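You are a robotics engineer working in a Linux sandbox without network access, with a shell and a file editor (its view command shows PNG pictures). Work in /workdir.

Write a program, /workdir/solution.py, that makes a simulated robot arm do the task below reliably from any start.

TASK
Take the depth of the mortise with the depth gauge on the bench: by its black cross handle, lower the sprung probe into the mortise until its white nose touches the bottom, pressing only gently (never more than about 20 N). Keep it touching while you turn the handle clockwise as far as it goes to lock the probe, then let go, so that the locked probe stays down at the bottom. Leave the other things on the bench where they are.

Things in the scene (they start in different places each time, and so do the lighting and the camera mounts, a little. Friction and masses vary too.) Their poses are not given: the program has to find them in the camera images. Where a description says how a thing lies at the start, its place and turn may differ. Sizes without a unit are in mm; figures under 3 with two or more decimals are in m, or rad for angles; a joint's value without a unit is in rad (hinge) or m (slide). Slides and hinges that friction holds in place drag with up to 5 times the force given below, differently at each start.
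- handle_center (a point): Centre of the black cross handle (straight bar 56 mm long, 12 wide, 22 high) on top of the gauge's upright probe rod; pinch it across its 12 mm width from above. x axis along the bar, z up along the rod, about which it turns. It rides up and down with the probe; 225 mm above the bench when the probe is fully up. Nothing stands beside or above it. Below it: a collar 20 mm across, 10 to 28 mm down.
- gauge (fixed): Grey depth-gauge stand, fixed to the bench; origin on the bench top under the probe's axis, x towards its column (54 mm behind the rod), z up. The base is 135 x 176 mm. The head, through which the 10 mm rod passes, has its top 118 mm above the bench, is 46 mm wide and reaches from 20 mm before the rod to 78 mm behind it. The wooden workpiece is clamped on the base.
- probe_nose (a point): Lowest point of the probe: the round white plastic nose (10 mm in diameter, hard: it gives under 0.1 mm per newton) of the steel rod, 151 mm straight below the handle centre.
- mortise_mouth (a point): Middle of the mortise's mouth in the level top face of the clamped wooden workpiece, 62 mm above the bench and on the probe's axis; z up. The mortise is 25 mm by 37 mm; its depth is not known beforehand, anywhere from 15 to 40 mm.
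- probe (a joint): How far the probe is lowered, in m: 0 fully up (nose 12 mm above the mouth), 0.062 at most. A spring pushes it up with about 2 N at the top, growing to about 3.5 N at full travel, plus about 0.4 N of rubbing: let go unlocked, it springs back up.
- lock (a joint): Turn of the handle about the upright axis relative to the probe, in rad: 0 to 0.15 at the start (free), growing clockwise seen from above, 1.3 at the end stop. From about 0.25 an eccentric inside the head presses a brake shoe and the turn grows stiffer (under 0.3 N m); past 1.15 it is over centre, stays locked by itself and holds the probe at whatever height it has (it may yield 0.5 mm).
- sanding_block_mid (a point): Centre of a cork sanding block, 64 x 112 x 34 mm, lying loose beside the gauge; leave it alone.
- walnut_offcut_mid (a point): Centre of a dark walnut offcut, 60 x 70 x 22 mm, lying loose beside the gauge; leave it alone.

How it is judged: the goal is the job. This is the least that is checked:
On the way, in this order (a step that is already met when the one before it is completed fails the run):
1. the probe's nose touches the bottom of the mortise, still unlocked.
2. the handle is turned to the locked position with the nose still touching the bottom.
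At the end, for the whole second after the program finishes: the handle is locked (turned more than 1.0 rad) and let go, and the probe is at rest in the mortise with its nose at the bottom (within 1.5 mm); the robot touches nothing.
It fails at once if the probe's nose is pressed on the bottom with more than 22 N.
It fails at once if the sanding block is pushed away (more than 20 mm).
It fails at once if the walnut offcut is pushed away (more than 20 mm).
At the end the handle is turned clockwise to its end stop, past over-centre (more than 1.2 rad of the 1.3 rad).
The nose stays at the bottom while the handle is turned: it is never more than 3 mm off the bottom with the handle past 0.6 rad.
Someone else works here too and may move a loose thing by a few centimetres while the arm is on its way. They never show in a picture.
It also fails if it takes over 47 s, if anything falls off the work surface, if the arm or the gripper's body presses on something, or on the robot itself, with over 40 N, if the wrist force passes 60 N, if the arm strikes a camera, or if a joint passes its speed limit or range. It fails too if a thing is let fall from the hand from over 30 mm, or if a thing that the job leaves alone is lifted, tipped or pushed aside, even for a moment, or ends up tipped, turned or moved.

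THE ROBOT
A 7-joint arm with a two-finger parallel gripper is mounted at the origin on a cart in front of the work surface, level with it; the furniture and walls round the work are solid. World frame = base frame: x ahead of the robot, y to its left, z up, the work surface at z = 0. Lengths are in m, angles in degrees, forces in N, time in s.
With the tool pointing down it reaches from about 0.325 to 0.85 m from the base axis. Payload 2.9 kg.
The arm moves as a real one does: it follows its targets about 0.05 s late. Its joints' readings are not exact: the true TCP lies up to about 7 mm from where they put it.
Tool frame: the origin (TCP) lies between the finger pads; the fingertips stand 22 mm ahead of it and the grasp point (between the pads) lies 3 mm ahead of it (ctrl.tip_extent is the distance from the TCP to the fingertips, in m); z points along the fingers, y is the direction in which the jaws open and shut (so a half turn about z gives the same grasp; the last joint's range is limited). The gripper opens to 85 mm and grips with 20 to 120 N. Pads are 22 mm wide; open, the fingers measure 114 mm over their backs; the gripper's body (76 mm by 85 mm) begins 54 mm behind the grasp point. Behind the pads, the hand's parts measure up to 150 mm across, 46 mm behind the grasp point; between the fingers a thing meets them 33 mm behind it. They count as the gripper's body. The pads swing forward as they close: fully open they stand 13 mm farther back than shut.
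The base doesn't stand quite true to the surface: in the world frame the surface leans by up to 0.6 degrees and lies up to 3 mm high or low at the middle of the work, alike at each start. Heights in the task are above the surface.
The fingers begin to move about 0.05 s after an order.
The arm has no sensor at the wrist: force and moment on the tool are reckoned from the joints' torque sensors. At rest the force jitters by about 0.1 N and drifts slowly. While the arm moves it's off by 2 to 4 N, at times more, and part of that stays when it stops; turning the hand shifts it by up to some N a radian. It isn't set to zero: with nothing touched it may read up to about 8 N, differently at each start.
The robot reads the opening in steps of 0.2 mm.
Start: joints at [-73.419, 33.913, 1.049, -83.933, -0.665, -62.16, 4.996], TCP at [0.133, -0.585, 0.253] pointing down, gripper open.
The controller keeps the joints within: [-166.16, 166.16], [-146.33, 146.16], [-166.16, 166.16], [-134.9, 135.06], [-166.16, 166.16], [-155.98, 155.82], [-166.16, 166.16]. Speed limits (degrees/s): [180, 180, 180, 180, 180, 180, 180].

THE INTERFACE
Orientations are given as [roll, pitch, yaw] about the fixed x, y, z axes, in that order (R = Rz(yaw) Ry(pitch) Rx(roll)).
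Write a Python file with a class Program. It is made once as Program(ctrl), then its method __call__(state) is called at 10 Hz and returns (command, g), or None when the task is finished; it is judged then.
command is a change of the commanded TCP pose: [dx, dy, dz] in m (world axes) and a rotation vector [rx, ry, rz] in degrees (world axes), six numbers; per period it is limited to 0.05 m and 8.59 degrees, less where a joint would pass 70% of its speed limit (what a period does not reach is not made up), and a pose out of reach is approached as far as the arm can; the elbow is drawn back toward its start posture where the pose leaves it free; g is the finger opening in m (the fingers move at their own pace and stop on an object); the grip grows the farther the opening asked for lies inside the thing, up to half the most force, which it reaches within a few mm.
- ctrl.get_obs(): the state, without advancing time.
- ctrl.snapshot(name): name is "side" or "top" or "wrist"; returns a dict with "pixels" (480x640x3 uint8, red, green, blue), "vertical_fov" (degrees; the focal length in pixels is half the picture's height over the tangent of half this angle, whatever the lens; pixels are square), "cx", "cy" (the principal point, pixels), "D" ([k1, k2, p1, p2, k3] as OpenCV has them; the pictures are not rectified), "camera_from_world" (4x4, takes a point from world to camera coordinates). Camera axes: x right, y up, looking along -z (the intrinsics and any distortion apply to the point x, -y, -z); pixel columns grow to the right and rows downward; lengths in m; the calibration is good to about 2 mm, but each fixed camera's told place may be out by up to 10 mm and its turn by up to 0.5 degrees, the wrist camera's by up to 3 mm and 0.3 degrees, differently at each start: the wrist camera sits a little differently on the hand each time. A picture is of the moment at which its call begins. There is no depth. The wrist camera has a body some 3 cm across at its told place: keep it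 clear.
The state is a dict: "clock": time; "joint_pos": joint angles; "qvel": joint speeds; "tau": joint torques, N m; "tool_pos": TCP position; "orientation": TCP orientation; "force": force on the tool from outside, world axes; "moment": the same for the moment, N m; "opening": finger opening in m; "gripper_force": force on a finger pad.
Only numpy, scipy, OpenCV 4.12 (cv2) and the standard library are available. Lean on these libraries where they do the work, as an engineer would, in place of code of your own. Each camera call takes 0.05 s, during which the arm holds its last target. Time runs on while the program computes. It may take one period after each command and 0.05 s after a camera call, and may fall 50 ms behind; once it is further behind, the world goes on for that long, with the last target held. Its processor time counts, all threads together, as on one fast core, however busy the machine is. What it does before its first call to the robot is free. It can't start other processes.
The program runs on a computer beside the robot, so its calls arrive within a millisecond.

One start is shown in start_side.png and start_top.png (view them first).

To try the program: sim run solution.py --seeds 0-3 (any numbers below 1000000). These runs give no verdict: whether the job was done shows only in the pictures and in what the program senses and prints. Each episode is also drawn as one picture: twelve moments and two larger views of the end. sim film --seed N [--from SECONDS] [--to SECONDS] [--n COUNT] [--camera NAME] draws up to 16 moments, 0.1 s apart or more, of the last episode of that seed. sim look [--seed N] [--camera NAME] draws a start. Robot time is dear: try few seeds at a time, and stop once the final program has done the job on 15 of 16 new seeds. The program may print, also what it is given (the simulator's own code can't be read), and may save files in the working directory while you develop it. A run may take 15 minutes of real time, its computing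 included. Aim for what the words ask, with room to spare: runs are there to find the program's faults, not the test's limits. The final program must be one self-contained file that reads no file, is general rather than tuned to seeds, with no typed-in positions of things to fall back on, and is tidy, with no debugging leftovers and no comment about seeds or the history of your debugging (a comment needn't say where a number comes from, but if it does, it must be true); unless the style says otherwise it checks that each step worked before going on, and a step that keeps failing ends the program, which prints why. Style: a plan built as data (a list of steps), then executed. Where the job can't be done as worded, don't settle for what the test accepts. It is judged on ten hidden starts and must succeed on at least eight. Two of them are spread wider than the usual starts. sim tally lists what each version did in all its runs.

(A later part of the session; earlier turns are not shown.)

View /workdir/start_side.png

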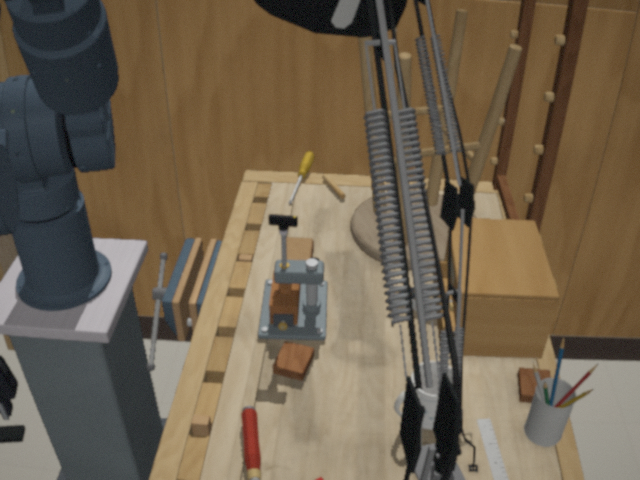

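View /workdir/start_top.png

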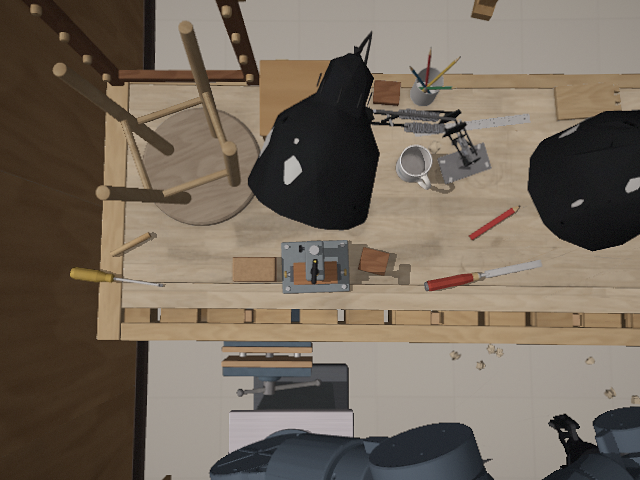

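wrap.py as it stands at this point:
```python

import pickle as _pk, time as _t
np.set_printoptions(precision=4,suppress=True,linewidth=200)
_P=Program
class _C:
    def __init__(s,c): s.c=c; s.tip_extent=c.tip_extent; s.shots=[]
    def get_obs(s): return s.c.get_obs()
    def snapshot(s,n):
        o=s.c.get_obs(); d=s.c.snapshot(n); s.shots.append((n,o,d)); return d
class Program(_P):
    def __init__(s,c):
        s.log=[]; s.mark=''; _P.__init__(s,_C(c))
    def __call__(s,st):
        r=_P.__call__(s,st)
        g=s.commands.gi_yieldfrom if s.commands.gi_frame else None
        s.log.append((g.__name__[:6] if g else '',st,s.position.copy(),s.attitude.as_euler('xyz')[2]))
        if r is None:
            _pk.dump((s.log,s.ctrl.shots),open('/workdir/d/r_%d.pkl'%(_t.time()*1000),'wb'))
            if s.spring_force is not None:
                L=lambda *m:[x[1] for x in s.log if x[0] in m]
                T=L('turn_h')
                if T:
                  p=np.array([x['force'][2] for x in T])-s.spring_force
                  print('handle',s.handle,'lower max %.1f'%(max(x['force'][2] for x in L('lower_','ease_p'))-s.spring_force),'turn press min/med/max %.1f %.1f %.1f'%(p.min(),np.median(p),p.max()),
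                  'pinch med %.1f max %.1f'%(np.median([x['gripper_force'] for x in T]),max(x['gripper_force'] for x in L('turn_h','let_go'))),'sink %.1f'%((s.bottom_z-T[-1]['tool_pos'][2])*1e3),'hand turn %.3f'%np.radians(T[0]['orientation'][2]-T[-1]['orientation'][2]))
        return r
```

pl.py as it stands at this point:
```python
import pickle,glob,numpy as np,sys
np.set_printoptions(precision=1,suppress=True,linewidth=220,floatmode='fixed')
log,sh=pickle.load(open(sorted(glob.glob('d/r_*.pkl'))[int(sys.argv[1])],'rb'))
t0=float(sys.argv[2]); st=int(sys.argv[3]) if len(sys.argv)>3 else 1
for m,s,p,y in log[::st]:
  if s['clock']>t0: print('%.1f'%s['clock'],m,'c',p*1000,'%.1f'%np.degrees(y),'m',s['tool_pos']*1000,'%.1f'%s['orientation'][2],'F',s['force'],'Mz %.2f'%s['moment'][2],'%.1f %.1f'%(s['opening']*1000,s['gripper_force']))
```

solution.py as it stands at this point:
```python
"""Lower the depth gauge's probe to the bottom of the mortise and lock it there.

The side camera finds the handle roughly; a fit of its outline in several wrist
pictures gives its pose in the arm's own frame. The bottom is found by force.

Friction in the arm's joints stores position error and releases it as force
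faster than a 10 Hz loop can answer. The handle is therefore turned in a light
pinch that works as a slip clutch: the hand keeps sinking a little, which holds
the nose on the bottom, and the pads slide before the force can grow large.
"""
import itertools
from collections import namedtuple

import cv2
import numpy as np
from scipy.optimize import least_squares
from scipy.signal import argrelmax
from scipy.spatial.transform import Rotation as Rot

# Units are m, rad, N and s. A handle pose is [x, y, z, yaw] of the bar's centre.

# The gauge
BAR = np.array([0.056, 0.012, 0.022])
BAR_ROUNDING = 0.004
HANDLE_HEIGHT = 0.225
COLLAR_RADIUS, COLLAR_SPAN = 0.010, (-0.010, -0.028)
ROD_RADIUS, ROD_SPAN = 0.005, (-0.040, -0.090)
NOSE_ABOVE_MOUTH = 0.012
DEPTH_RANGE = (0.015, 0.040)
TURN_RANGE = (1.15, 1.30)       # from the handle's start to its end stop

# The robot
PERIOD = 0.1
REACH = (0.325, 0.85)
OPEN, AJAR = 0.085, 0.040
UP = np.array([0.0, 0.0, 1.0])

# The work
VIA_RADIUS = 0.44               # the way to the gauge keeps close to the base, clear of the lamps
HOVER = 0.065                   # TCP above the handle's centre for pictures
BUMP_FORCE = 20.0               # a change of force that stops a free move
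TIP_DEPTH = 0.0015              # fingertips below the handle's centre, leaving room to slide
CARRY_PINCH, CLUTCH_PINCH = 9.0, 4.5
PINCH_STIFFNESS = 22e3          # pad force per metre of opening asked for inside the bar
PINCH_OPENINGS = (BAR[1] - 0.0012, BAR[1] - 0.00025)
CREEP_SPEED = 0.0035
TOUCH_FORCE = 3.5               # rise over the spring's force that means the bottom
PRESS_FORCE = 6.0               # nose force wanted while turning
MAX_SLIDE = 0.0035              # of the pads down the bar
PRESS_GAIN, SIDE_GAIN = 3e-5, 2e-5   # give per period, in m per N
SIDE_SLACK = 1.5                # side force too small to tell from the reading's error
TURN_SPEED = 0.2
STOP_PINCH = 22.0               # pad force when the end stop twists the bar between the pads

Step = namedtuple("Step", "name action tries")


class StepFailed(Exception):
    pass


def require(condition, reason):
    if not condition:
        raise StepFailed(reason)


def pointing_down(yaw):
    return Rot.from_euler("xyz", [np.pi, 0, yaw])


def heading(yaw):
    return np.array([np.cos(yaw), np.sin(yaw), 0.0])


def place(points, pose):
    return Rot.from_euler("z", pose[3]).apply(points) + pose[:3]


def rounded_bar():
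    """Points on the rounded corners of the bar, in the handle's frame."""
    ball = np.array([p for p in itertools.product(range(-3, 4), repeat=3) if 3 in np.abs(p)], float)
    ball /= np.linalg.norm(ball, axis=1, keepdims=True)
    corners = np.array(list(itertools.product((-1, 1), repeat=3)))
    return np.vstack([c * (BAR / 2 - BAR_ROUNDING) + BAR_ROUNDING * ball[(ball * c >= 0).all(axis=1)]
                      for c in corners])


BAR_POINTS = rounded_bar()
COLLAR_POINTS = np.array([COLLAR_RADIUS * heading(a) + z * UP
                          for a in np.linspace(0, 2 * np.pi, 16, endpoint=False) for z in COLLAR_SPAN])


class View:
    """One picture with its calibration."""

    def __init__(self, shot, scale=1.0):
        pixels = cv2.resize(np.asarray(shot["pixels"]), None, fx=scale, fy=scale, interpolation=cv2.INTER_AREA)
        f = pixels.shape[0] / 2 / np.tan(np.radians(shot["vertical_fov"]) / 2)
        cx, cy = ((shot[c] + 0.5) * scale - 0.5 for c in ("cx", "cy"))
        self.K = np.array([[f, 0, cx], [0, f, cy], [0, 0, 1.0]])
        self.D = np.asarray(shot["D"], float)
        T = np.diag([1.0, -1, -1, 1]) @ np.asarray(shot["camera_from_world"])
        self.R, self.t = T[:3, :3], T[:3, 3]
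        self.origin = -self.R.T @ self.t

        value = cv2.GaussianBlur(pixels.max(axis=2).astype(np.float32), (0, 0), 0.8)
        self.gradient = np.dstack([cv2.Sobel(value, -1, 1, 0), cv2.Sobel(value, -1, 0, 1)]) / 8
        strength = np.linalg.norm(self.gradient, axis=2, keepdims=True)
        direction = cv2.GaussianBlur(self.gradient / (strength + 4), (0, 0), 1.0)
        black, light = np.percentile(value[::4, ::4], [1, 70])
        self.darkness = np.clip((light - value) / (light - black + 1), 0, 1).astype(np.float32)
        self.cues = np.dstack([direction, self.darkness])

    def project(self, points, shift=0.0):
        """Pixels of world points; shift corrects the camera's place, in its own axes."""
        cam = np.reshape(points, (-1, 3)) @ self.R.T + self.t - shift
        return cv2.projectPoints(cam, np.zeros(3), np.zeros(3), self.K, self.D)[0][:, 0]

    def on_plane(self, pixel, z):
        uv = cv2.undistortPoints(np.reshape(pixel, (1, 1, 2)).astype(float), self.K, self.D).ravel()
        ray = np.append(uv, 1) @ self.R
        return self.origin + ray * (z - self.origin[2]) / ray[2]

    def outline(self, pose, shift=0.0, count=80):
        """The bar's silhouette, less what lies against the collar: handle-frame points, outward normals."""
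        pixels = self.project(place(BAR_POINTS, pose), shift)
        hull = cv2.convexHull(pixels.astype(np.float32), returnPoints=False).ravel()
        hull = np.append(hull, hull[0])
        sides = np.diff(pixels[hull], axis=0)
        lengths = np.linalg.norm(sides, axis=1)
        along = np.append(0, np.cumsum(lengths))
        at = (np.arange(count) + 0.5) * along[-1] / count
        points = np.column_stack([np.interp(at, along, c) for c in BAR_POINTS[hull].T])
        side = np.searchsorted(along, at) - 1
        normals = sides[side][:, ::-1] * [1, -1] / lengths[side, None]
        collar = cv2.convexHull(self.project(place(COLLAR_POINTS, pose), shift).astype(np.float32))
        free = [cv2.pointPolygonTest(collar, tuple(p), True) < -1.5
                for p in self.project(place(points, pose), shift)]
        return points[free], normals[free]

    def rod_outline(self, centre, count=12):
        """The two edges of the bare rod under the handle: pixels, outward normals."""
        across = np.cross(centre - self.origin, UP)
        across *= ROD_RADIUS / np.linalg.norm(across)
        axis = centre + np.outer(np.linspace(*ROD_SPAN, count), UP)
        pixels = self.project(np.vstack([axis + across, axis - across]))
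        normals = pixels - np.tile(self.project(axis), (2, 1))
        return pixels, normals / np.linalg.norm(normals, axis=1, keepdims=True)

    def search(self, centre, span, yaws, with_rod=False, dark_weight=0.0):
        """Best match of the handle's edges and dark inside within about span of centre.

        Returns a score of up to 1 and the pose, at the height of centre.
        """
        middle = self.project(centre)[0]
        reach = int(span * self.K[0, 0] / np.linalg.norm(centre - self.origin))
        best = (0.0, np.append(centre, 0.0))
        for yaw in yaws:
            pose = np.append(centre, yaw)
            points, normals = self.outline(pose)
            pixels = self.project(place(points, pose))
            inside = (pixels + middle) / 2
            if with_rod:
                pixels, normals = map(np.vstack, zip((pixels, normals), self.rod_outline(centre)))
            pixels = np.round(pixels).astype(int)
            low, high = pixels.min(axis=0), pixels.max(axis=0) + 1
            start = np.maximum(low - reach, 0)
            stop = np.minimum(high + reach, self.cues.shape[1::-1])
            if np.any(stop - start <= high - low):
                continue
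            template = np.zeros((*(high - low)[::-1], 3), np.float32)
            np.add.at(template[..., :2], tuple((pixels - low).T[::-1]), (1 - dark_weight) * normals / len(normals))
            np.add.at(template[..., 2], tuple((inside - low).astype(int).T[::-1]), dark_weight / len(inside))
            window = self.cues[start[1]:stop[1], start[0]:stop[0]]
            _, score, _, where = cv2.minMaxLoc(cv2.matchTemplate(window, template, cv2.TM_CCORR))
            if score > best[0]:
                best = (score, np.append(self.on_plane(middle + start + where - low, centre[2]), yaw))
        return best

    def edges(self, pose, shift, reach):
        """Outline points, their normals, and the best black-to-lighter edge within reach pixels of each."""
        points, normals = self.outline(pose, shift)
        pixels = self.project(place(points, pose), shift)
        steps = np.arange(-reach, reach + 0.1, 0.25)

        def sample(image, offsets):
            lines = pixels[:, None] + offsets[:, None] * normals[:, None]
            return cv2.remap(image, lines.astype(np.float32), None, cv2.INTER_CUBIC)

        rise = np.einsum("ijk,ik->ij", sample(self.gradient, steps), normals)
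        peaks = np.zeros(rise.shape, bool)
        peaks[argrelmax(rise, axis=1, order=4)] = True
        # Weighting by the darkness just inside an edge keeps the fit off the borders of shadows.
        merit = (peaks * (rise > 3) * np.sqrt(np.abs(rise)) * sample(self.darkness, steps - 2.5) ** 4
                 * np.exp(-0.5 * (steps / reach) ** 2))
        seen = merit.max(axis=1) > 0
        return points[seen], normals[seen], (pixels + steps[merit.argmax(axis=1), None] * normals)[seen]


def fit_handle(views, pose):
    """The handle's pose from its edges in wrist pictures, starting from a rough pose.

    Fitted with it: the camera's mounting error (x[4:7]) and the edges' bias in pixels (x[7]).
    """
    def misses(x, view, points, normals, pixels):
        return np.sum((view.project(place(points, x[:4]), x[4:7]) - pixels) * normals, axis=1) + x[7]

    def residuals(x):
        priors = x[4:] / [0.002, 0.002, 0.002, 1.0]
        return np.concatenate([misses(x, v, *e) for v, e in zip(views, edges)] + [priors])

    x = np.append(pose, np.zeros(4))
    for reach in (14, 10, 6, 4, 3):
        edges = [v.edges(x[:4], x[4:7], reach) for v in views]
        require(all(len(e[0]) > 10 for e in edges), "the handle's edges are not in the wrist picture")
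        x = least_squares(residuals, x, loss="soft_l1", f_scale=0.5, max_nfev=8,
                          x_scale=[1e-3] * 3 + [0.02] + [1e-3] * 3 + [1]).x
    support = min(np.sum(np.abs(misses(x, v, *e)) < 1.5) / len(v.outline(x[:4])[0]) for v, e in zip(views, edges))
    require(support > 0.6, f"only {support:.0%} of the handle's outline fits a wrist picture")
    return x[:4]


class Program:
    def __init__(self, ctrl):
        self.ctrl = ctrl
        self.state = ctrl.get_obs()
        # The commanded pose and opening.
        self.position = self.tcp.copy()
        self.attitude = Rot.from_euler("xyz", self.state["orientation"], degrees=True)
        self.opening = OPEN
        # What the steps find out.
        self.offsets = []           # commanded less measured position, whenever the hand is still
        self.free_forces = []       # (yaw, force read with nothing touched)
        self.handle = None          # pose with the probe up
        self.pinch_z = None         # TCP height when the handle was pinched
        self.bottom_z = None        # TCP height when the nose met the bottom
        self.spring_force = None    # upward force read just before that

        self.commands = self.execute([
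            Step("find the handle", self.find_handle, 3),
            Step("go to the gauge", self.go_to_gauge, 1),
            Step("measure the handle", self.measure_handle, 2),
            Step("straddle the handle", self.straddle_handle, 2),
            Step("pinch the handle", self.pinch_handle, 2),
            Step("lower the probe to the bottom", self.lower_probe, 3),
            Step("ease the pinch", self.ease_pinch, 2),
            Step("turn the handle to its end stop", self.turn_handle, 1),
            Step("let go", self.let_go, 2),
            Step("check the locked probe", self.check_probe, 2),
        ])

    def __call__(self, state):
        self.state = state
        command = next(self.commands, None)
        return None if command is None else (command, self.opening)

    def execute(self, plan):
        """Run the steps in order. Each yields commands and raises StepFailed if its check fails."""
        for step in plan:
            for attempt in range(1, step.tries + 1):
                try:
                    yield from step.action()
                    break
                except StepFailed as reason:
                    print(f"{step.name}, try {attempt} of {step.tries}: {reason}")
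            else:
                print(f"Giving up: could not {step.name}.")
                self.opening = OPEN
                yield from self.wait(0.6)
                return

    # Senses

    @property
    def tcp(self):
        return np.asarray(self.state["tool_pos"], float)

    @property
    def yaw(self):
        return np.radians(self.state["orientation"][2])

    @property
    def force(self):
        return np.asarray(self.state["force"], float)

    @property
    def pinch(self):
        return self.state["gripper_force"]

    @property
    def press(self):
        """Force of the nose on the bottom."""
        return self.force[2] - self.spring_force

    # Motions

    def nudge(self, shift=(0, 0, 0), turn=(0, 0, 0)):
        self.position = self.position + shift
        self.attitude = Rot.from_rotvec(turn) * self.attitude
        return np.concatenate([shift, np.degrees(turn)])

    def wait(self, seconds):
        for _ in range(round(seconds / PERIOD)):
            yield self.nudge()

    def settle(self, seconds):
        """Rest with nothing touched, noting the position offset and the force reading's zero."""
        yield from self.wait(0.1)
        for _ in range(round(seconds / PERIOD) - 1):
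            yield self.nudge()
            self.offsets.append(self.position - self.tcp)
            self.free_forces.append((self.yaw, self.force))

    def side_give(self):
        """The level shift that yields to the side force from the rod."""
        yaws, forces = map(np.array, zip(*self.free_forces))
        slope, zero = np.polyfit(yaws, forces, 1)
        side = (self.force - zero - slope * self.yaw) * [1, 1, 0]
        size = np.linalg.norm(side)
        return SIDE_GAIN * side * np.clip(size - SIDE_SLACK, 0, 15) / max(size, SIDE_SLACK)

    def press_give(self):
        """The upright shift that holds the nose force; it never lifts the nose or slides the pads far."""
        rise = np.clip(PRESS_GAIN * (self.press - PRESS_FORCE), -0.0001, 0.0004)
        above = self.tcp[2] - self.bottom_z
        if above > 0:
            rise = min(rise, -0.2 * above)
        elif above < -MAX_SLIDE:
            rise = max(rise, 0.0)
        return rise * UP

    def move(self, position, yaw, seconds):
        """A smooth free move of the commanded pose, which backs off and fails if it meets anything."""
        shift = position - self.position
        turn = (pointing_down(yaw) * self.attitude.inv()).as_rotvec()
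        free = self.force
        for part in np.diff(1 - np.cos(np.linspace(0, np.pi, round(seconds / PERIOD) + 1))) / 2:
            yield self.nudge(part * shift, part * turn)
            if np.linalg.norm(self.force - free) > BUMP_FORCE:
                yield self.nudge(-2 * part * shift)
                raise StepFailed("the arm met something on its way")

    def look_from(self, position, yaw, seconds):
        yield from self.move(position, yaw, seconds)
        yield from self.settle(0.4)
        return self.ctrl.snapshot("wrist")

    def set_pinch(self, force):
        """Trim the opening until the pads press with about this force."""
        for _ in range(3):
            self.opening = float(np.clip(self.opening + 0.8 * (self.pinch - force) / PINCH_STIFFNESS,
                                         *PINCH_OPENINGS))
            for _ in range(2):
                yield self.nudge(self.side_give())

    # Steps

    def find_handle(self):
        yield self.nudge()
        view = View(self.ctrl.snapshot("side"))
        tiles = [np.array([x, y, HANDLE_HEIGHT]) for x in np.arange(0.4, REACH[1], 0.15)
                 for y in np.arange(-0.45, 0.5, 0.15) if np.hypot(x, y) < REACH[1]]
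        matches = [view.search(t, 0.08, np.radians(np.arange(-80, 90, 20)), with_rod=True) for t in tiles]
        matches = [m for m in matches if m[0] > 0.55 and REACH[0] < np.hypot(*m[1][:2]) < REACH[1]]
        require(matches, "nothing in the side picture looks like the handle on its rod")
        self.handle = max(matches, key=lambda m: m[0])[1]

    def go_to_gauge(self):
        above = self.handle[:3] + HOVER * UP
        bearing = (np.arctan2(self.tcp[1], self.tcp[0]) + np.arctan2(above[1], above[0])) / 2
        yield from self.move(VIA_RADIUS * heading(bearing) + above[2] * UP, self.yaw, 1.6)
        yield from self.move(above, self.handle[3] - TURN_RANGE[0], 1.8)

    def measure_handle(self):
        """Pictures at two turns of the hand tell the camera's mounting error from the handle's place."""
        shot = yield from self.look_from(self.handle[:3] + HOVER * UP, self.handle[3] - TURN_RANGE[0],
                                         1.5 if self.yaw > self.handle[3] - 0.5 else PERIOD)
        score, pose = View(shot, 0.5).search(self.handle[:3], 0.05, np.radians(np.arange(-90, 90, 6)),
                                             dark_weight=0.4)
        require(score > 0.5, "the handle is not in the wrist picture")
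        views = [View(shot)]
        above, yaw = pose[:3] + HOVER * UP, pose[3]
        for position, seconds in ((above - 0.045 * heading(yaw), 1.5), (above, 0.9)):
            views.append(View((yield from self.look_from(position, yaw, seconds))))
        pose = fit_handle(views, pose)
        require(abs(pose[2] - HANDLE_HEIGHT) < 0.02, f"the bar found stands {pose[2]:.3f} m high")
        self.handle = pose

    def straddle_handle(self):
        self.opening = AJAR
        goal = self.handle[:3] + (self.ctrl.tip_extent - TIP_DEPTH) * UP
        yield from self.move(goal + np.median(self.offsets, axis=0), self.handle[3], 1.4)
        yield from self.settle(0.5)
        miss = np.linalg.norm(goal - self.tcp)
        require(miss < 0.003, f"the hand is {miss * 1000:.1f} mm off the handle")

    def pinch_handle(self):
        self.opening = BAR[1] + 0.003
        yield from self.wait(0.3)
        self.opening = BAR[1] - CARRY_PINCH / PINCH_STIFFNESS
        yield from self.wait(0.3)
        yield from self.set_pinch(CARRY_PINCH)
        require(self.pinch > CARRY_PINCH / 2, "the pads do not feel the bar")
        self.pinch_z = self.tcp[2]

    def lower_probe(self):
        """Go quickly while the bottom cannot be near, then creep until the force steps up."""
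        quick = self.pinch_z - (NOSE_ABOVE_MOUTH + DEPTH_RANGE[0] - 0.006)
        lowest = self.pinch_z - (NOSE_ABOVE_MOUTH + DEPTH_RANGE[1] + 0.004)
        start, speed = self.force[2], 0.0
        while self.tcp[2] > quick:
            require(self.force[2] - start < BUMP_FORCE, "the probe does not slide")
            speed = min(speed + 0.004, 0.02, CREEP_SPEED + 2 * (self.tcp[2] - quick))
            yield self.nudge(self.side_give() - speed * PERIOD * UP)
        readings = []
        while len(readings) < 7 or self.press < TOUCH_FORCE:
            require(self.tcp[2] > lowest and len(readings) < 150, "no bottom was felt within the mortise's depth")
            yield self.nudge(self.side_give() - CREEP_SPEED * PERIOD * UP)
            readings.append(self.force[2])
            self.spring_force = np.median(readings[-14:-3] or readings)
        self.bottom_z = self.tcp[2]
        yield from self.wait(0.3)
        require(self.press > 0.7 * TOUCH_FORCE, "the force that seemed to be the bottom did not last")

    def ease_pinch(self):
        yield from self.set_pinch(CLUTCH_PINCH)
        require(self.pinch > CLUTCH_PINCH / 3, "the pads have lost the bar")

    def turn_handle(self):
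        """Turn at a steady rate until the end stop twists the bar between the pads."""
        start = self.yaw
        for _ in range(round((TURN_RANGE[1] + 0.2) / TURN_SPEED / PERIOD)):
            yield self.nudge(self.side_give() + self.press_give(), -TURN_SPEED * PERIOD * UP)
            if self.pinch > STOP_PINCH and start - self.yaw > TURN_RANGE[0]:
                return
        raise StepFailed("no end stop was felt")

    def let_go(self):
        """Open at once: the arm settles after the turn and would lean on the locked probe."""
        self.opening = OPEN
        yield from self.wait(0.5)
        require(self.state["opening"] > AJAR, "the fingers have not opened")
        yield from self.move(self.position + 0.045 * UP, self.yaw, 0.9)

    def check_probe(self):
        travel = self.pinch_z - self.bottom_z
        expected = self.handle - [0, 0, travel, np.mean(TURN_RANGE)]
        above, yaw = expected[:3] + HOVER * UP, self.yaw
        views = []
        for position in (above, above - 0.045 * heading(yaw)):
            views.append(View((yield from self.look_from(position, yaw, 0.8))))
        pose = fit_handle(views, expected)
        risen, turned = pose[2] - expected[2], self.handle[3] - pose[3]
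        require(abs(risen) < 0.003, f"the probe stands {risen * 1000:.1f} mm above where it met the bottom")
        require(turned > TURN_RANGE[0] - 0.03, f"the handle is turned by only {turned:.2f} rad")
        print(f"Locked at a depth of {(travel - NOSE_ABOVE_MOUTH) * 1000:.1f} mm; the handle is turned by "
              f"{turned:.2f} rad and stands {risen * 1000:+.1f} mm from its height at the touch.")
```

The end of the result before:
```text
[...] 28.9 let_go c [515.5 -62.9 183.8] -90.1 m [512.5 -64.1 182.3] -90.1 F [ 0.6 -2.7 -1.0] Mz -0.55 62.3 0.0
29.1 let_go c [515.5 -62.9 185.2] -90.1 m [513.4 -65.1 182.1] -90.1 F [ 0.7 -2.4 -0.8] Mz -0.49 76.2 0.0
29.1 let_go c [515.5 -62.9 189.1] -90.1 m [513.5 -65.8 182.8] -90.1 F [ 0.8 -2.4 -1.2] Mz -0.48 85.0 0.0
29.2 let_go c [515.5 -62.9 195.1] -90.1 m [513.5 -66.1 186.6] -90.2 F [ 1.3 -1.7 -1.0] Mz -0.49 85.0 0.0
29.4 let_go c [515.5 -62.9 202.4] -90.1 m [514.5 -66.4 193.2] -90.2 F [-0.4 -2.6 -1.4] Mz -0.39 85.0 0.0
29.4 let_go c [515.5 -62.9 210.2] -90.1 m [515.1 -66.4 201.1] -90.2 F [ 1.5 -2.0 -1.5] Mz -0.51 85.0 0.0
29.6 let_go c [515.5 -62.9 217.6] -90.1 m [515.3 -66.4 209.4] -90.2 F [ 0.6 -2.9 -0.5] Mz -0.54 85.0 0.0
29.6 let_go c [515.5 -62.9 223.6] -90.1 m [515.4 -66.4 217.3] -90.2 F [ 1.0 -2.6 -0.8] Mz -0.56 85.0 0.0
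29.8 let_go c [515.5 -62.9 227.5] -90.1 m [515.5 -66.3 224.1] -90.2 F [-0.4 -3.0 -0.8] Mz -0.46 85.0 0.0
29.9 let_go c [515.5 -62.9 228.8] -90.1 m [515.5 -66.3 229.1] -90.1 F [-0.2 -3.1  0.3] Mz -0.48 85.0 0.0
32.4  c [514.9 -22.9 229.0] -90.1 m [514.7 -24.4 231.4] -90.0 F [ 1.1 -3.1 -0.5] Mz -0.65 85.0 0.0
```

```bash
cd /workdir; python3 - <<'E'
s=open('solution.py').read()
def rep(a,b):
    global s
    assert s.count(a)==1,a
    s=s.replace(a,b)
rep('''CARRY_PINCH, CLUTCH_PINCH = 9.0, 4.5
PINCH_STIFFNESS = 22e3          # pad force per metre of opening asked for inside the bar
PINCH_OPENINGS = (BAR[1] - 0.0012, BAR[1] - 0.00025)
''','''CARRY_PINCH, CLUTCH_PINCH = 7.0, 6.0   # pad force: at least this for lowering, at most this for turning
''')
a=s.index("    def set_pinch"); b=s.index("    # Steps")
s=s[:a]+'''    def trim_opening(self, step, limit, done):
        """Change the opening step by step, no farther than limit, until done()."""
        while not done() and (limit - self.opening) / step > 0:
            self.opening += step
            yield self.nudge(self.side_give())

'''+s[b:]
rep('''        self.opening = BAR[1] - CARRY_PINCH / PINCH_STIFFNESS
        yield from self.wait(0.3)
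        yield from self.set_pinch(CARRY_PINCH)
        require(self.pinch > CARRY_PINCH / 2,''','''        self.opening = BAR[1] - 0.0004
        yield from self.wait(0.3)
        yield from self.trim_opening(-0.0001, BAR[1] - 0.0015, lambda: self.pinch > CARRY_PINCH)
        require(self.pinch > CARRY_PINCH,''')
rep('''        yield from self.set_pinch(CLUTCH_PINCH)
''','''        yield from self.trim_opening(0.00005, BAR[1] + 0.0004, lambda: self.pinch < CLUTCH_PINCH)
        yield from self.wait(0.2)
''')
open('solution.py','w').write(s)
E
sed -i "s/s.attitude.as_euler('xyz')\[2\]))/s.attitude.as_euler('xyz')[2],s.opening))/" wrap.py; sed -i "s/for m,s,p,y in/for m,s,p,y,o in/; s/'Mz %.2f'%s\['moment'\]\[2\]/'Mz %.2f o %.2f'%(s['moment'][2],o*1e3)/" pl.py
cat solution.py wrap.py > dev.py; sim run dev.py --seeds 5; python3 pl.py -1 20.3 | head -105
```

```text
seed 5: ran (33.2 s, 0.4 s of it while the program computed)
  peaks (forces smoothed over 0.04 s; joint_speed as a share of its limit): {'wrist_N': 13.37, 'joint_speed': 0.38}
  printed:
    Locked at a depth of 39.7 mm; the handle is turned by 1.25 rad and stands +0.6 mm from its height at the touch.
    handle [ 0.5148 -0.0679  0.2158 -0.2726] lower max 7.6 turn press min/med/max 0.5 4.3 7.8 pinch med 6.2 max 29.1 sink 3.5 hand turn 1.281
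seed 5 drawn, picture: /workdir/pics/film_18_5.png
1 run
20.4 lower_ c [514.8 -64.2 181.1] -15.6 m [514.1 -67.7 183.9] -15.7 F [-0.9 -1.1 11.8] Mz 0.64 o 11.60 11.8 10.5
20.5 lower_ c [514.8 -64.2 181.1] -15.6 m [514.1 -67.7 183.9] -15.7 F [-0.8 -1.1 11.5] Mz 0.62 o 11.60 11.8 10.5
20.6 ease_p c [514.8 -64.2 181.1] -15.6 m [514.1 -67.7 183.9] -15.7 F [-0.8 -1.1 11.5] Mz 0.61 o 11.65 11.8 10.5
20.7 ease_p c [514.8 -64.1 181.1] -15.6 m [514.1 -67.7 183.9] -15.7 F [-0.7 -1.2 11.5] Mz 0.61 o 11.70 11.8 10.5
20.8 ease_p c [514.8 -64.1 181.1] -15.6 m [514.1 -67.7 183.9] -15.7 F [-0.8 -1.2 11.6] Mz 0.62 o 11.75 11.8 10.5
20.9 ease_p c [514.8 -64.0 181.1] -15.6 m [514.1 -67.7 183.9] -15.7 F [-0.8 -1.2 11.5] Mz 0.63 o 11.80 11.8 10.2
21.0 ease_p c [514.8 -64.0 181.1] -15.6 m [514.1 -67.7 183.9] -15.7 F [-0.9 -1.2 11.4] Mz 0.63 o 11.85 11.8 8.5
21.1 ease_p c [514.8 -64.0 181.1] -15.6 m [514.1 -67.7 183.9] -15.7 F [-0.6 -1.3 11.2] Mz 0.61 o 11.90 11.8 6.8
21.2 ease_p c [514.8 -64.0 181.1] -15.6 m [514.1 -67.7 183.8] -15.7 F [-0.1 -1.9  9.6] Mz 0.62 o 11.90 11.8 4.9
21.3 ease_p c [514.8 -64.0 181.1] -15.6 m [514.1 -67.7 183.8] -15.7 F [ 0.4 -1.9  8.9] Mz 0.55 o 11.90 11.8 4.7
21.4 turn_h c [514.8 -63.9 181.1] -16.8 m [514.1 -67.7 183.8] -15.7 F [ 0.3 -1.7  9.2] Mz 0.54 o 11.90 11.8 4.8
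21.5 turn_h c [514.9 -63.9 181.0] -17.9 m [514.0 -67.6 183.8] -16.1 F [ 1.9 -3.6  8.1] Mz 0.50 o 11.90 11.8 4.6
21.6 turn_h c [515.0 -63.9 180.9] -19.1 m [513.6 -67.6 183.4] -17.2 F [ 4.5 -3.6  8.5] Mz 0.59 o 11.90 11.8 4.9
21.7 turn_h c [515.1 -63.9 180.9] -20.2 m [512.9 -67.4 182.6] -18.3 F [ 6.2 -2.8  7.4] Mz 0.43 o 11.90 11.8 5.1
21.8 turn_h c [515.2 -63.8 180.8] -21.4 m [512.2 -67.1 182.0] -19.4 F [ 6.7 -2.0  7.2] Mz 0.54 o 11.90 11.8 5.4
21.9 turn_h c [515.4 -63.8 180.7] -22.5 m [511.5 -66.9 181.5] -20.6 F [ 7.6 -0.9  7.9] Mz 0.50 o 11.90 11.8 5.8
22.0 turn_h c [515.5 -63.7 180.6] -23.6 m [511.3 -66.8 181.2] -21.7 F [ 6.9 -1.6  8.3] Mz 0.41 o 11.90 11.8 6.0
22.1 turn_h c [515.6 -63.7 180.6] -24.8 m [511.4 -66.8 181.2] -22.9 F [ 5.0 -1.3 10.5] Mz 0.45 o 11.90 11.8 6.1
22.2 turn_h c [515.7 -63.6 180.7] -25.9 m [511.5 -66.7 181.1] -24.0 F [ 3.8 -0.5 11.2] Mz 0.42 o 11.90 11.8 6.2
22.3 turn_h c [515.7 -63.5 180.7] -27.1 m [511.5 -66.6 180.9] -25.2 F [ 3.6  0.7 10.0] Mz 0.32 o 11.90 11.8 5.7
22.4 turn_h c [515.8 -63.5 180.7] -28.2 m [511.5 -66.6 180.9] -26.3 F [ 2.4 -0.4 11.4] Mz 0.36 o 11.90 11.8 5.7
22.5 turn_h c [515.8 -63.4 180.7] -29.4 m [511.5 -66.6 180.7] -27.5 F [ 1.0 -0.6  9.8] Mz 0.55 o 11.90 11.8 5.6
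22.6 turn_h c [515.8 -63.4 180.7] -30.5 m [511.6 -66.5 180.7] -28.6 F [ 0.0  0.1 10.8] Mz 0.58 o 11.90 11.8 5.6
22.7 turn_h c [515.8 -63.3 180.7] -31.7 m [511.6 -66.5 180.6] -29.8 F [0.9 0.5 9.4] Mz 0.33 o 11.90 11.8 5.5
22.8 turn_h c [515.8 -63.3 180.7] -32.8 m [511.7 -66.4 180.6] -30.9 F [-0.3  0.7 11.2] Mz 0.41 o 11.90 11.8 5.6
22.9 turn_h c [515.9 -63.2 180.7] -34.0 m [511.7 -66.4 180.5] -32.1 F [0.0 0.1 9.7] Mz 0.30 o 11.90 11.8 5.7
23.0 turn_h c [515.9 -63.1 180.7] -35.1 m [511.7 -66.3 180.5] -33.2 F [-0.9  0.7 10.4] Mz 0.32 o 11.90 11.8 5.9
23.1 turn_h c [515.8 -63.1 180.7] -36.2 m [511.7 -66.3 180.4] -34.4 F [-1.4  0.7  9.3] Mz 0.36 o 11.90 11.8 6.0
23.2 turn_h c [515.8 -63.0 180.7] -37.4 m [511.7 -66.3 180.4] -35.5 F [-1.6  0.2 11.1] Mz 0.23 o 11.90 11.8 6.1
23.3 turn_h c [515.8 -62.9 180.8] -38.5 m [511.7 -66.2 180.4] -36.7 F [-3.4  1.1 11.9] Mz 0.48 o 11.90 11.8 6.4
23.4 turn_h c [515.8 -62.9 180.8] -39.7 m [511.8 -66.2 180.3] -37.8 F [-3.1  0.7 12.1] Mz 0.38 o 11.90 11.8 6.4
23.5 turn_h c [515.7 -62.8 180.9] -40.8 m [511.8 -66.1 180.3] -39.0 F [-3.1  1.0 11.7] Mz 0.33 o 11.90 11.8 6.7
23.6 turn_h c [515.7 -62.7 180.9] -42.0 m [511.8 -66.0 180.4] -40.1 F [-3.7  0.6 10.5] Mz 0.33 o 11.90 11.8 6.8
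23.7 turn_h c [515.6 -62.7 180.9] -43.1 m [511.8 -66.0 180.4] -41.2 F [-4.2  0.1 11.3] Mz 0.33 o 11.90 11.8 6.8
23.8 turn_h c [515.6 -62.6 180.9] -44.3 m [511.8 -66.0 180.3] -42.4 F [-3.4 -0.5 10.9] Mz 0.15 o 11.90 11.8 6.9
23.9 turn_h c [515.5 -62.6 181.0] -45.4 m [511.8 -66.0 180.3] -43.5 F [-3.4  0.7 11.4] Mz 0.07 o 11.90 11.8 7.0
24.0 turn_h c [515.5 -62.5 181.0] -46.6 m [511.8 -66.0 180.3] -44.7 F [-3.7  1.4 10.1] Mz 0.14 o 11.90 11.8 6.7
24.1 turn_h c [515.4 -62.4 181.0] -47.7 m [511.8 -65.9 180.3] -45.9 F [-3.7  0.0  9.1] Mz 0.27 o 11.90 11.8 6.5
24.2 turn_h c [515.4 -62.4 181.0] -48.9 m [511.8 -65.7 180.3] -47.0 F [-2.3 -0.1  8.7] Mz 0.18 o 11.90 11.8 7.4
24.3 turn_h c [515.4 -62.3 181.0] -50.0 m [511.8 -65.7 180.3] -48.1 F [-2.5  0.3  9.1] Mz 0.14 o 11.90 11.8 7.7
24.4 turn_h c [515.4 -62.2 181.0] -51.1 m [511.8 -65.7 180.3] -49.2 F [-3.3  1.8  9.0] Mz 0.28 o 11.90 12.0 7.8
24.5 turn_h c [515.3 -62.2 181.0] -52.3 m [511.8 -65.7 180.3] -50.4 F [-3.6  1.5 10.7] Mz 0.24 o 11.90 11.8 7.0
24.6 turn_h c [515.3 -62.1 181.0] -53.4 m [511.9 -65.6 180.3] -51.5 F [-3.6  1.0  9.1] Mz 0.17 o 11.90 12.0 7.8
24.7 turn_h c [515.2 -62.0 181.0] -54.6 m [511.8 -65.7 180.4] -52.7 F [-0.8  0.3  6.9] Mz 0.06 o 11.90 11.8 6.2
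24.8 turn_h c [515.2 -62.0 181.0] -55.7 m [511.9 -65.5 180.4] -53.8 F [-0.3  0.7  7.3] Mz -0.12 o 11.90 12.0 7.2
24.9 turn_h c [515.2 -61.9 181.0] -56.9 m [511.9 -65.5 180.4] -55.0 F [-1.0  0.2  8.2] Mz -0.12 o 11.90 12.0 7.4
25.0 turn_h c [515.2 -61.9 181.0] -58.0 m [511.9 -65.5 180.4] -56.2 F [-2.3  0.1  9.7] Mz 0.03 o 11.90 11.8 6.5
25.1 turn_h c [515.2 -61.8 181.0] -59.2 m [511.9 -65.5 180.4] -57.3 F [-1.0  0.2  8.8] Mz -0.30 o 11.90 12.0 7.0
25.2 turn_h c [515.2 -61.8 181.0] -60.3 m [511.9 -65.5 180.4] -58.4 F [ 0.5 -0.1  7.6] Mz -0.24 o 11.90 11.8 6.7
25.3 turn_h c [515.2 -61.8 181.0] -61.5 m [512.0 -65.3 180.4] -59.6 F [-0.7  0.4  7.2] Mz 0.02 o 11.90 12.0 7.5
25.4 turn_h c [515.2 -61.7 181.0] -62.6 m [512.0 -65.5 180.4] -60.8 F [-1.0  0.9  7.4] Mz -0.05 o 11.90 11.8 6.2
25.5 turn_h c [515.2 -61.6 181.0] -63.7 m [512.0 -65.3 180.4] -61.9 F [-0.9  0.9  8.5] Mz -0.12 o 11.90 12.0 7.0
25.6 turn_h c [515.2 -61.6 181.0] -64.9 m [512.0 -65.3 180.4] -63.0 F [-1.6  0.7  8.8] Mz -0.06 o 11.90 11.8 6.6
25.7 turn_h c [515.1 -61.5 181.0] -66.0 m [512.1 -65.2 180.4] -64.2 F [-1.4  1.8  9.8] Mz -0.05 o 11.90 12.0 7.4
25.8 turn_h c [515.1 -61.5 181.0] -67.2 m [512.1 -65.3 180.4] -65.3 F [ 0.1 -0.5  6.3] Mz -0.15 o 11.90 11.8 6.2
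25.9 turn_h c [515.1 -61.5 181.0] -68.3 m [512.1 -65.2 180.4] -66.5 F [ 0.2 -0.1  6.7] Mz -0.10 o 11.90 11.8 6.3
26.0 turn_h c [515.1 -61.4 181.0] -69.5 m [512.2 -65.2 180.4] -67.6 F [0.9 0.2 6.8] Mz -0.29 o 11.90 11.8 6.3
26.1 turn_h c [515.1 -61.4 181.0] -70.6 m [512.2 -65.1 180.4] -68.7 F [0.5 0.4 7.9] Mz -0.30 o 11.90 12.0 7.1
26.2 turn_h c [515.1 -61.3 181.0] -71.8 m [512.2 -65.2 180.4] -69.9 F [-0.1  0.3  8.1] Mz -0.32 o 11.90 11.8 6.1
26.3 turn_h c [515.1 -61.3 181.0] -72.9 m [512.3 -65.1 180.4] -71.1 F [-0.1  1.0  7.8] Mz -0.28 o 11.90 11.8 6.7
26.4 turn_h c [515.2 -61.2 181.0] -74.1 m [512.3 -65.1 180.4] -72.2 F [2.9 0.6 7.3] Mz -0.35 o 11.90 11.8 6.4
26.5 turn_h c [515.2 -61.2 181.0] -75.2 m [512.4 -65.1 180.4] -73.3 F [ 1.9 -1.1  6.3] Mz -0.35 o 11.90 11.8 5.9
26.6 turn_h c [515.2 -61.2 181.0] -76.4 m [512.4 -65.1 180.4] -74.5 F [1.4 0.3 7.5] Mz -0.28 o 11.90 11.8 6.1
26.7 turn_h c [515.2 -61.1 181.0] -77.5 m [512.5 -65.1 180.4] -75.7 F [0.9 0.4 8.2] Mz -0.28 o 11.90 11.8 6.2
26.8 turn_h c [515.2 -61.1 181.0] -78.6 m [512.5 -65.0 180.5] -76.8 F [-0.5  1.2  8.1] Mz -0.04 o 11.90 11.8 6.7
26.9 turn_h c [515.2 -61.0 181.0] -79.8 m [512.6 -65.1 180.5] -78.0 F [0.5 1.5 7.0] Mz -0.20 o 11.90 11.8 6.0
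27.0 turn_h c [515.2 -61.0 181.0] -80.9 m [512.6 -65.0 180.5] -79.1 F [ 3.3 -0.1  5.6] Mz -0.38 o 11.90 11.8 6.0
27.1 turn_h c [515.3 -61.0 181.0] -82.1 m [512.7 -64.9 180.5] -80.2 F [ 3.4 -0.6  6.2] Mz -0.53 o 11.90 11.8 6.2
27.2 turn_h c [515.3 -60.9 181.0] -83.2 m [512.7 -65.0 180.5] -81.4 F [ 2.7 -0.7  6.3] Mz -0.53 o 11.90 11.8 6.1
27.3 turn_h c [515.3 -60.9 181.0] -84.4 m [512.8 -64.9 180.5] -82.5 F [ 0.8 -1.6  6.5] Mz -0.34 o 11.90 11.8 6.0
27.4 turn_h c [515.3 -60.9 181.0] -85.5 m [512.8 -65.0 180.5] -83.7 F [ 0.8 -0.6  7.2] Mz -0.34 o 11.90 11.8 6.2
27.5 turn_h c [515.3 -60.9 181.0] -86.7 m [512.9 -65.0 180.5] -84.8 F [ 1.6 -0.6  7.3] Mz -0.50 o 11.90 11.8 6.2
27.6 turn_h c [515.3 -60.9 180.9] -87.8 m [512.9 -64.9 180.5] -86.0 F [ 3.8 -0.7  4.7] Mz -0.41 o 11.90 11.8 6.0
27.7 turn_h c [515.4 -60.9 180.8] -89.0 m [513.0 -65.0 180.5] -87.1 F [ 3.3 -0.6  6.2] Mz -0.46 o 11.90 11.8 6.0
27.8 turn_h c [515.4 -60.8 180.7] -90.1 m [513.0 -65.0 180.5] -88.1 F [ 2.7 -0.1  7.8] Mz -0.18 o 11.90 12.0 12.4
27.9 turn_h c [515.4 -60.8 180.7] -91.3 m [513.1 -65.0 180.5] -89.1 F [ 1.6 -0.9  9.4] Mz -0.03 o 11.90 12.0 20.6
28.0 let_go c [515.4 -60.8 180.7] -91.3 m [513.1 -65.0 180.5] -90.1 F [ 1.5 -0.1 11.1] Mz 0.31 o 85.00 12.0 29.1
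28.1 let_go c [515.4 -60.8 180.7] -91.3 m [512.2 -65.1 179.9] -91.2 F [ 1.2 -2.4 -0.8] Mz -0.66 o 85.00 18.0 0.0
28.2 let_go c [515.4 -60.8 180.7] -91.3 m [511.2 -64.7 180.1] -91.5 F [ 1.2 -2.6 -1.0] Mz -0.61 o 85.00 32.8 0.0
28.3 let_go c [515.4 -60.8 180.7] -91.3 m [510.8 -62.8 179.2] -91.4 F [ 1.0 -2.2 -1.1] Mz -0.56 o 85.00 47.7 0.0
28.4 let_go c [515.4 -60.8 180.7] -91.3 m [512.7 -62.2 179.3] -91.2 F [ 1.3 -2.4  0.4] Mz -0.50 o 85.00 62.5 0.0
28.5 let_go c [515.4 -60.8 182.1] -91.3 m [513.3 -63.1 178.9] -91.3 F [ 1.0 -2.4  0.5] Mz -0.52 o 85.00 76.4 0.0
28.6 let_go c [515.4 -60.8 186.0] -91.3 m [513.7 -63.7 180.0] -91.3 F [ 0.3 -1.4 -0.3] Mz -0.28 o 85.00 85.0 0.0
28.7 let_go c [515.4 -60.8 191.9] -91.3 m [513.5 -64.1 183.7] -91.3 F [ 0.7 -2.0 -0.6] Mz -0.44 o 85.00 85.0 0.0
28.8 let_go c [515.4 -60.8 199.3] -91.3 m [514.2 -64.3 190.1] -91.3 F [ 0.8 -3.0 -1.9] Mz -0.61 o 85.00 85.0 0.0
28.9 let_go c [515.4 -60.8 207.1] -91.3 m [514.9 -64.3 198.0] -91.3 F [ 0.1 -1.9 -1.4] Mz -0.31 o 85.00 85.0 0.0
29.0 let_go c [515.4 -60.8 214.4] -91.3 m [515.1 -64.3 206.3] -91.3 F [ 1.0 -1.9 -1.5] Mz -0.45 o 85.00 85.0 0.0
29.1 let_go c [515.4 -60.8 220.4] -91.3 m [515.2 -64.2 214.2] -91.3 F [ 0.8 -2.3 -1.0] Mz -0.48 o 85.00 85.0 0.0
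29.2 let_go c [515.4 -60.8 224.3] -91.3 m [515.3 -64.2 221.0] -91.3 F [ 1.7 -2.8 -0.0] Mz -0.66 o 85.00 85.0 0.0
29.3 let_go c [515.4 -60.8 225.7] -91.3 m [515.4 -64.2 225.9] -91.3 F [ 1.5 -1.8 -0.1] Mz -0.46 o 85.00 85.0 0.0
29.4 check_ c [515.4 -61.1 225.8] -91.3 m [515.4 -64.2 228.4] -91.3 F [ 0.7 -3.0 -0.6] Mz -0.57 o 85.00 85.0 0.0
29.5 check_ c [515.3 -61.9 226.2] -91.3 m [515.5 -64.2 228.6] -91.3 F [ 0.5 -2.8 -0.9] Mz -0.53 o 85.00 85.0 0.0
29.6 check_ c [515.2 -63.0 226.7] -91.3 m [515.8 -64.7 228.4] -91.3 F [ 0.3 -2.7 -1.1] Mz -0.51 o 85.00 85.0 0.0
29.7 check_ c [515.1 -64.4 227.4] -91.3 m [516.2 -65.8 228.9] -91.3 F [ 0.2 -2.6 -0.1] Mz -0.50 o 85.00 85.0 0.0
29.8 check_ c [515.0 -65.7 228.0] -91.3 m [516.1 -67.2 229.8] -91.4 F [-0.1 -2.6 -0.1] Mz -0.44 o 85.00 85.0 0.0
29.9 check_ c [514.9 -66.9 228.6] -91.3 m [515.8 -68.6 230.7] -91.4 F [ 0.6 -2.8 -0.3] Mz -0.53 o 85.00 85.0 0.0
30.0 check_ c [514.8 -67.6 228.9] -91.3 m [515.9 -69.9 231.5] -91.5 F [ 1.7 -3.0  0.6] Mz -0.69 o 85.00 85.0 0.0
30.1 check_ c [514.8 -67.9 229.0] -91.3 m [515.9 -70.9 232.0] -91.5 F [ 1.3 -2.0  0.0] Mz -0.48 o 85.00 85.0 0.0
30.2 check_ c [514.8 -67.9 229.0] -91.3 m [516.2 -71.4 232.4] -91.4 F [ 1.5 -2.4 -0.7] Mz -0.58 o 85.00 85.0 0.0
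30.3 check_ c [514.8 -67.9 229.0] -91.3 m [516.6 -71.4 232.6] -91.3 F [ 1.4 -1.6 -0.5] Mz -0.42 o 85.00 85.0 0.0
30.4 check_ c [514.8 -67.9 229.0] -91.3 m [516.0 -71.2 232.4] -91.3 F [ 1.9 -1.7 -0.1] Mz -0.54 o 85.00 85.0 0.0
30.5 check_ c [514.8 -67.9 229.0] -91.3 m [514.9 -71.2 231.8] -91.2 F [ 2.4 -2.0 -0.1] Mz -0.62 o 85.00 85.0 0.0
30.6 check_ c [514.8 -66.2 229.0] -91.3 m [514.6 -71.2 231.6] -91.3 F [ 2.3 -1.5 -0.1] Mz -0.55 o 85.00 85.0 0.0
30.8 check_ c [514.9 -61.3 229.0] -91.3 m [514.3 -71.0 231.6] -91.4 F [ 2.1 -1.6 -0.5] Mz -0.50 o 85.00 85.0 0.0
30.9 check_ c [515.1 -54.0 229.0] -91.3 m [513.7 -70.2 231.4] -91.7 F [ 1.9 -2.7 -0.8] Mz -0.60 o 85.00 85.0 0.0
```

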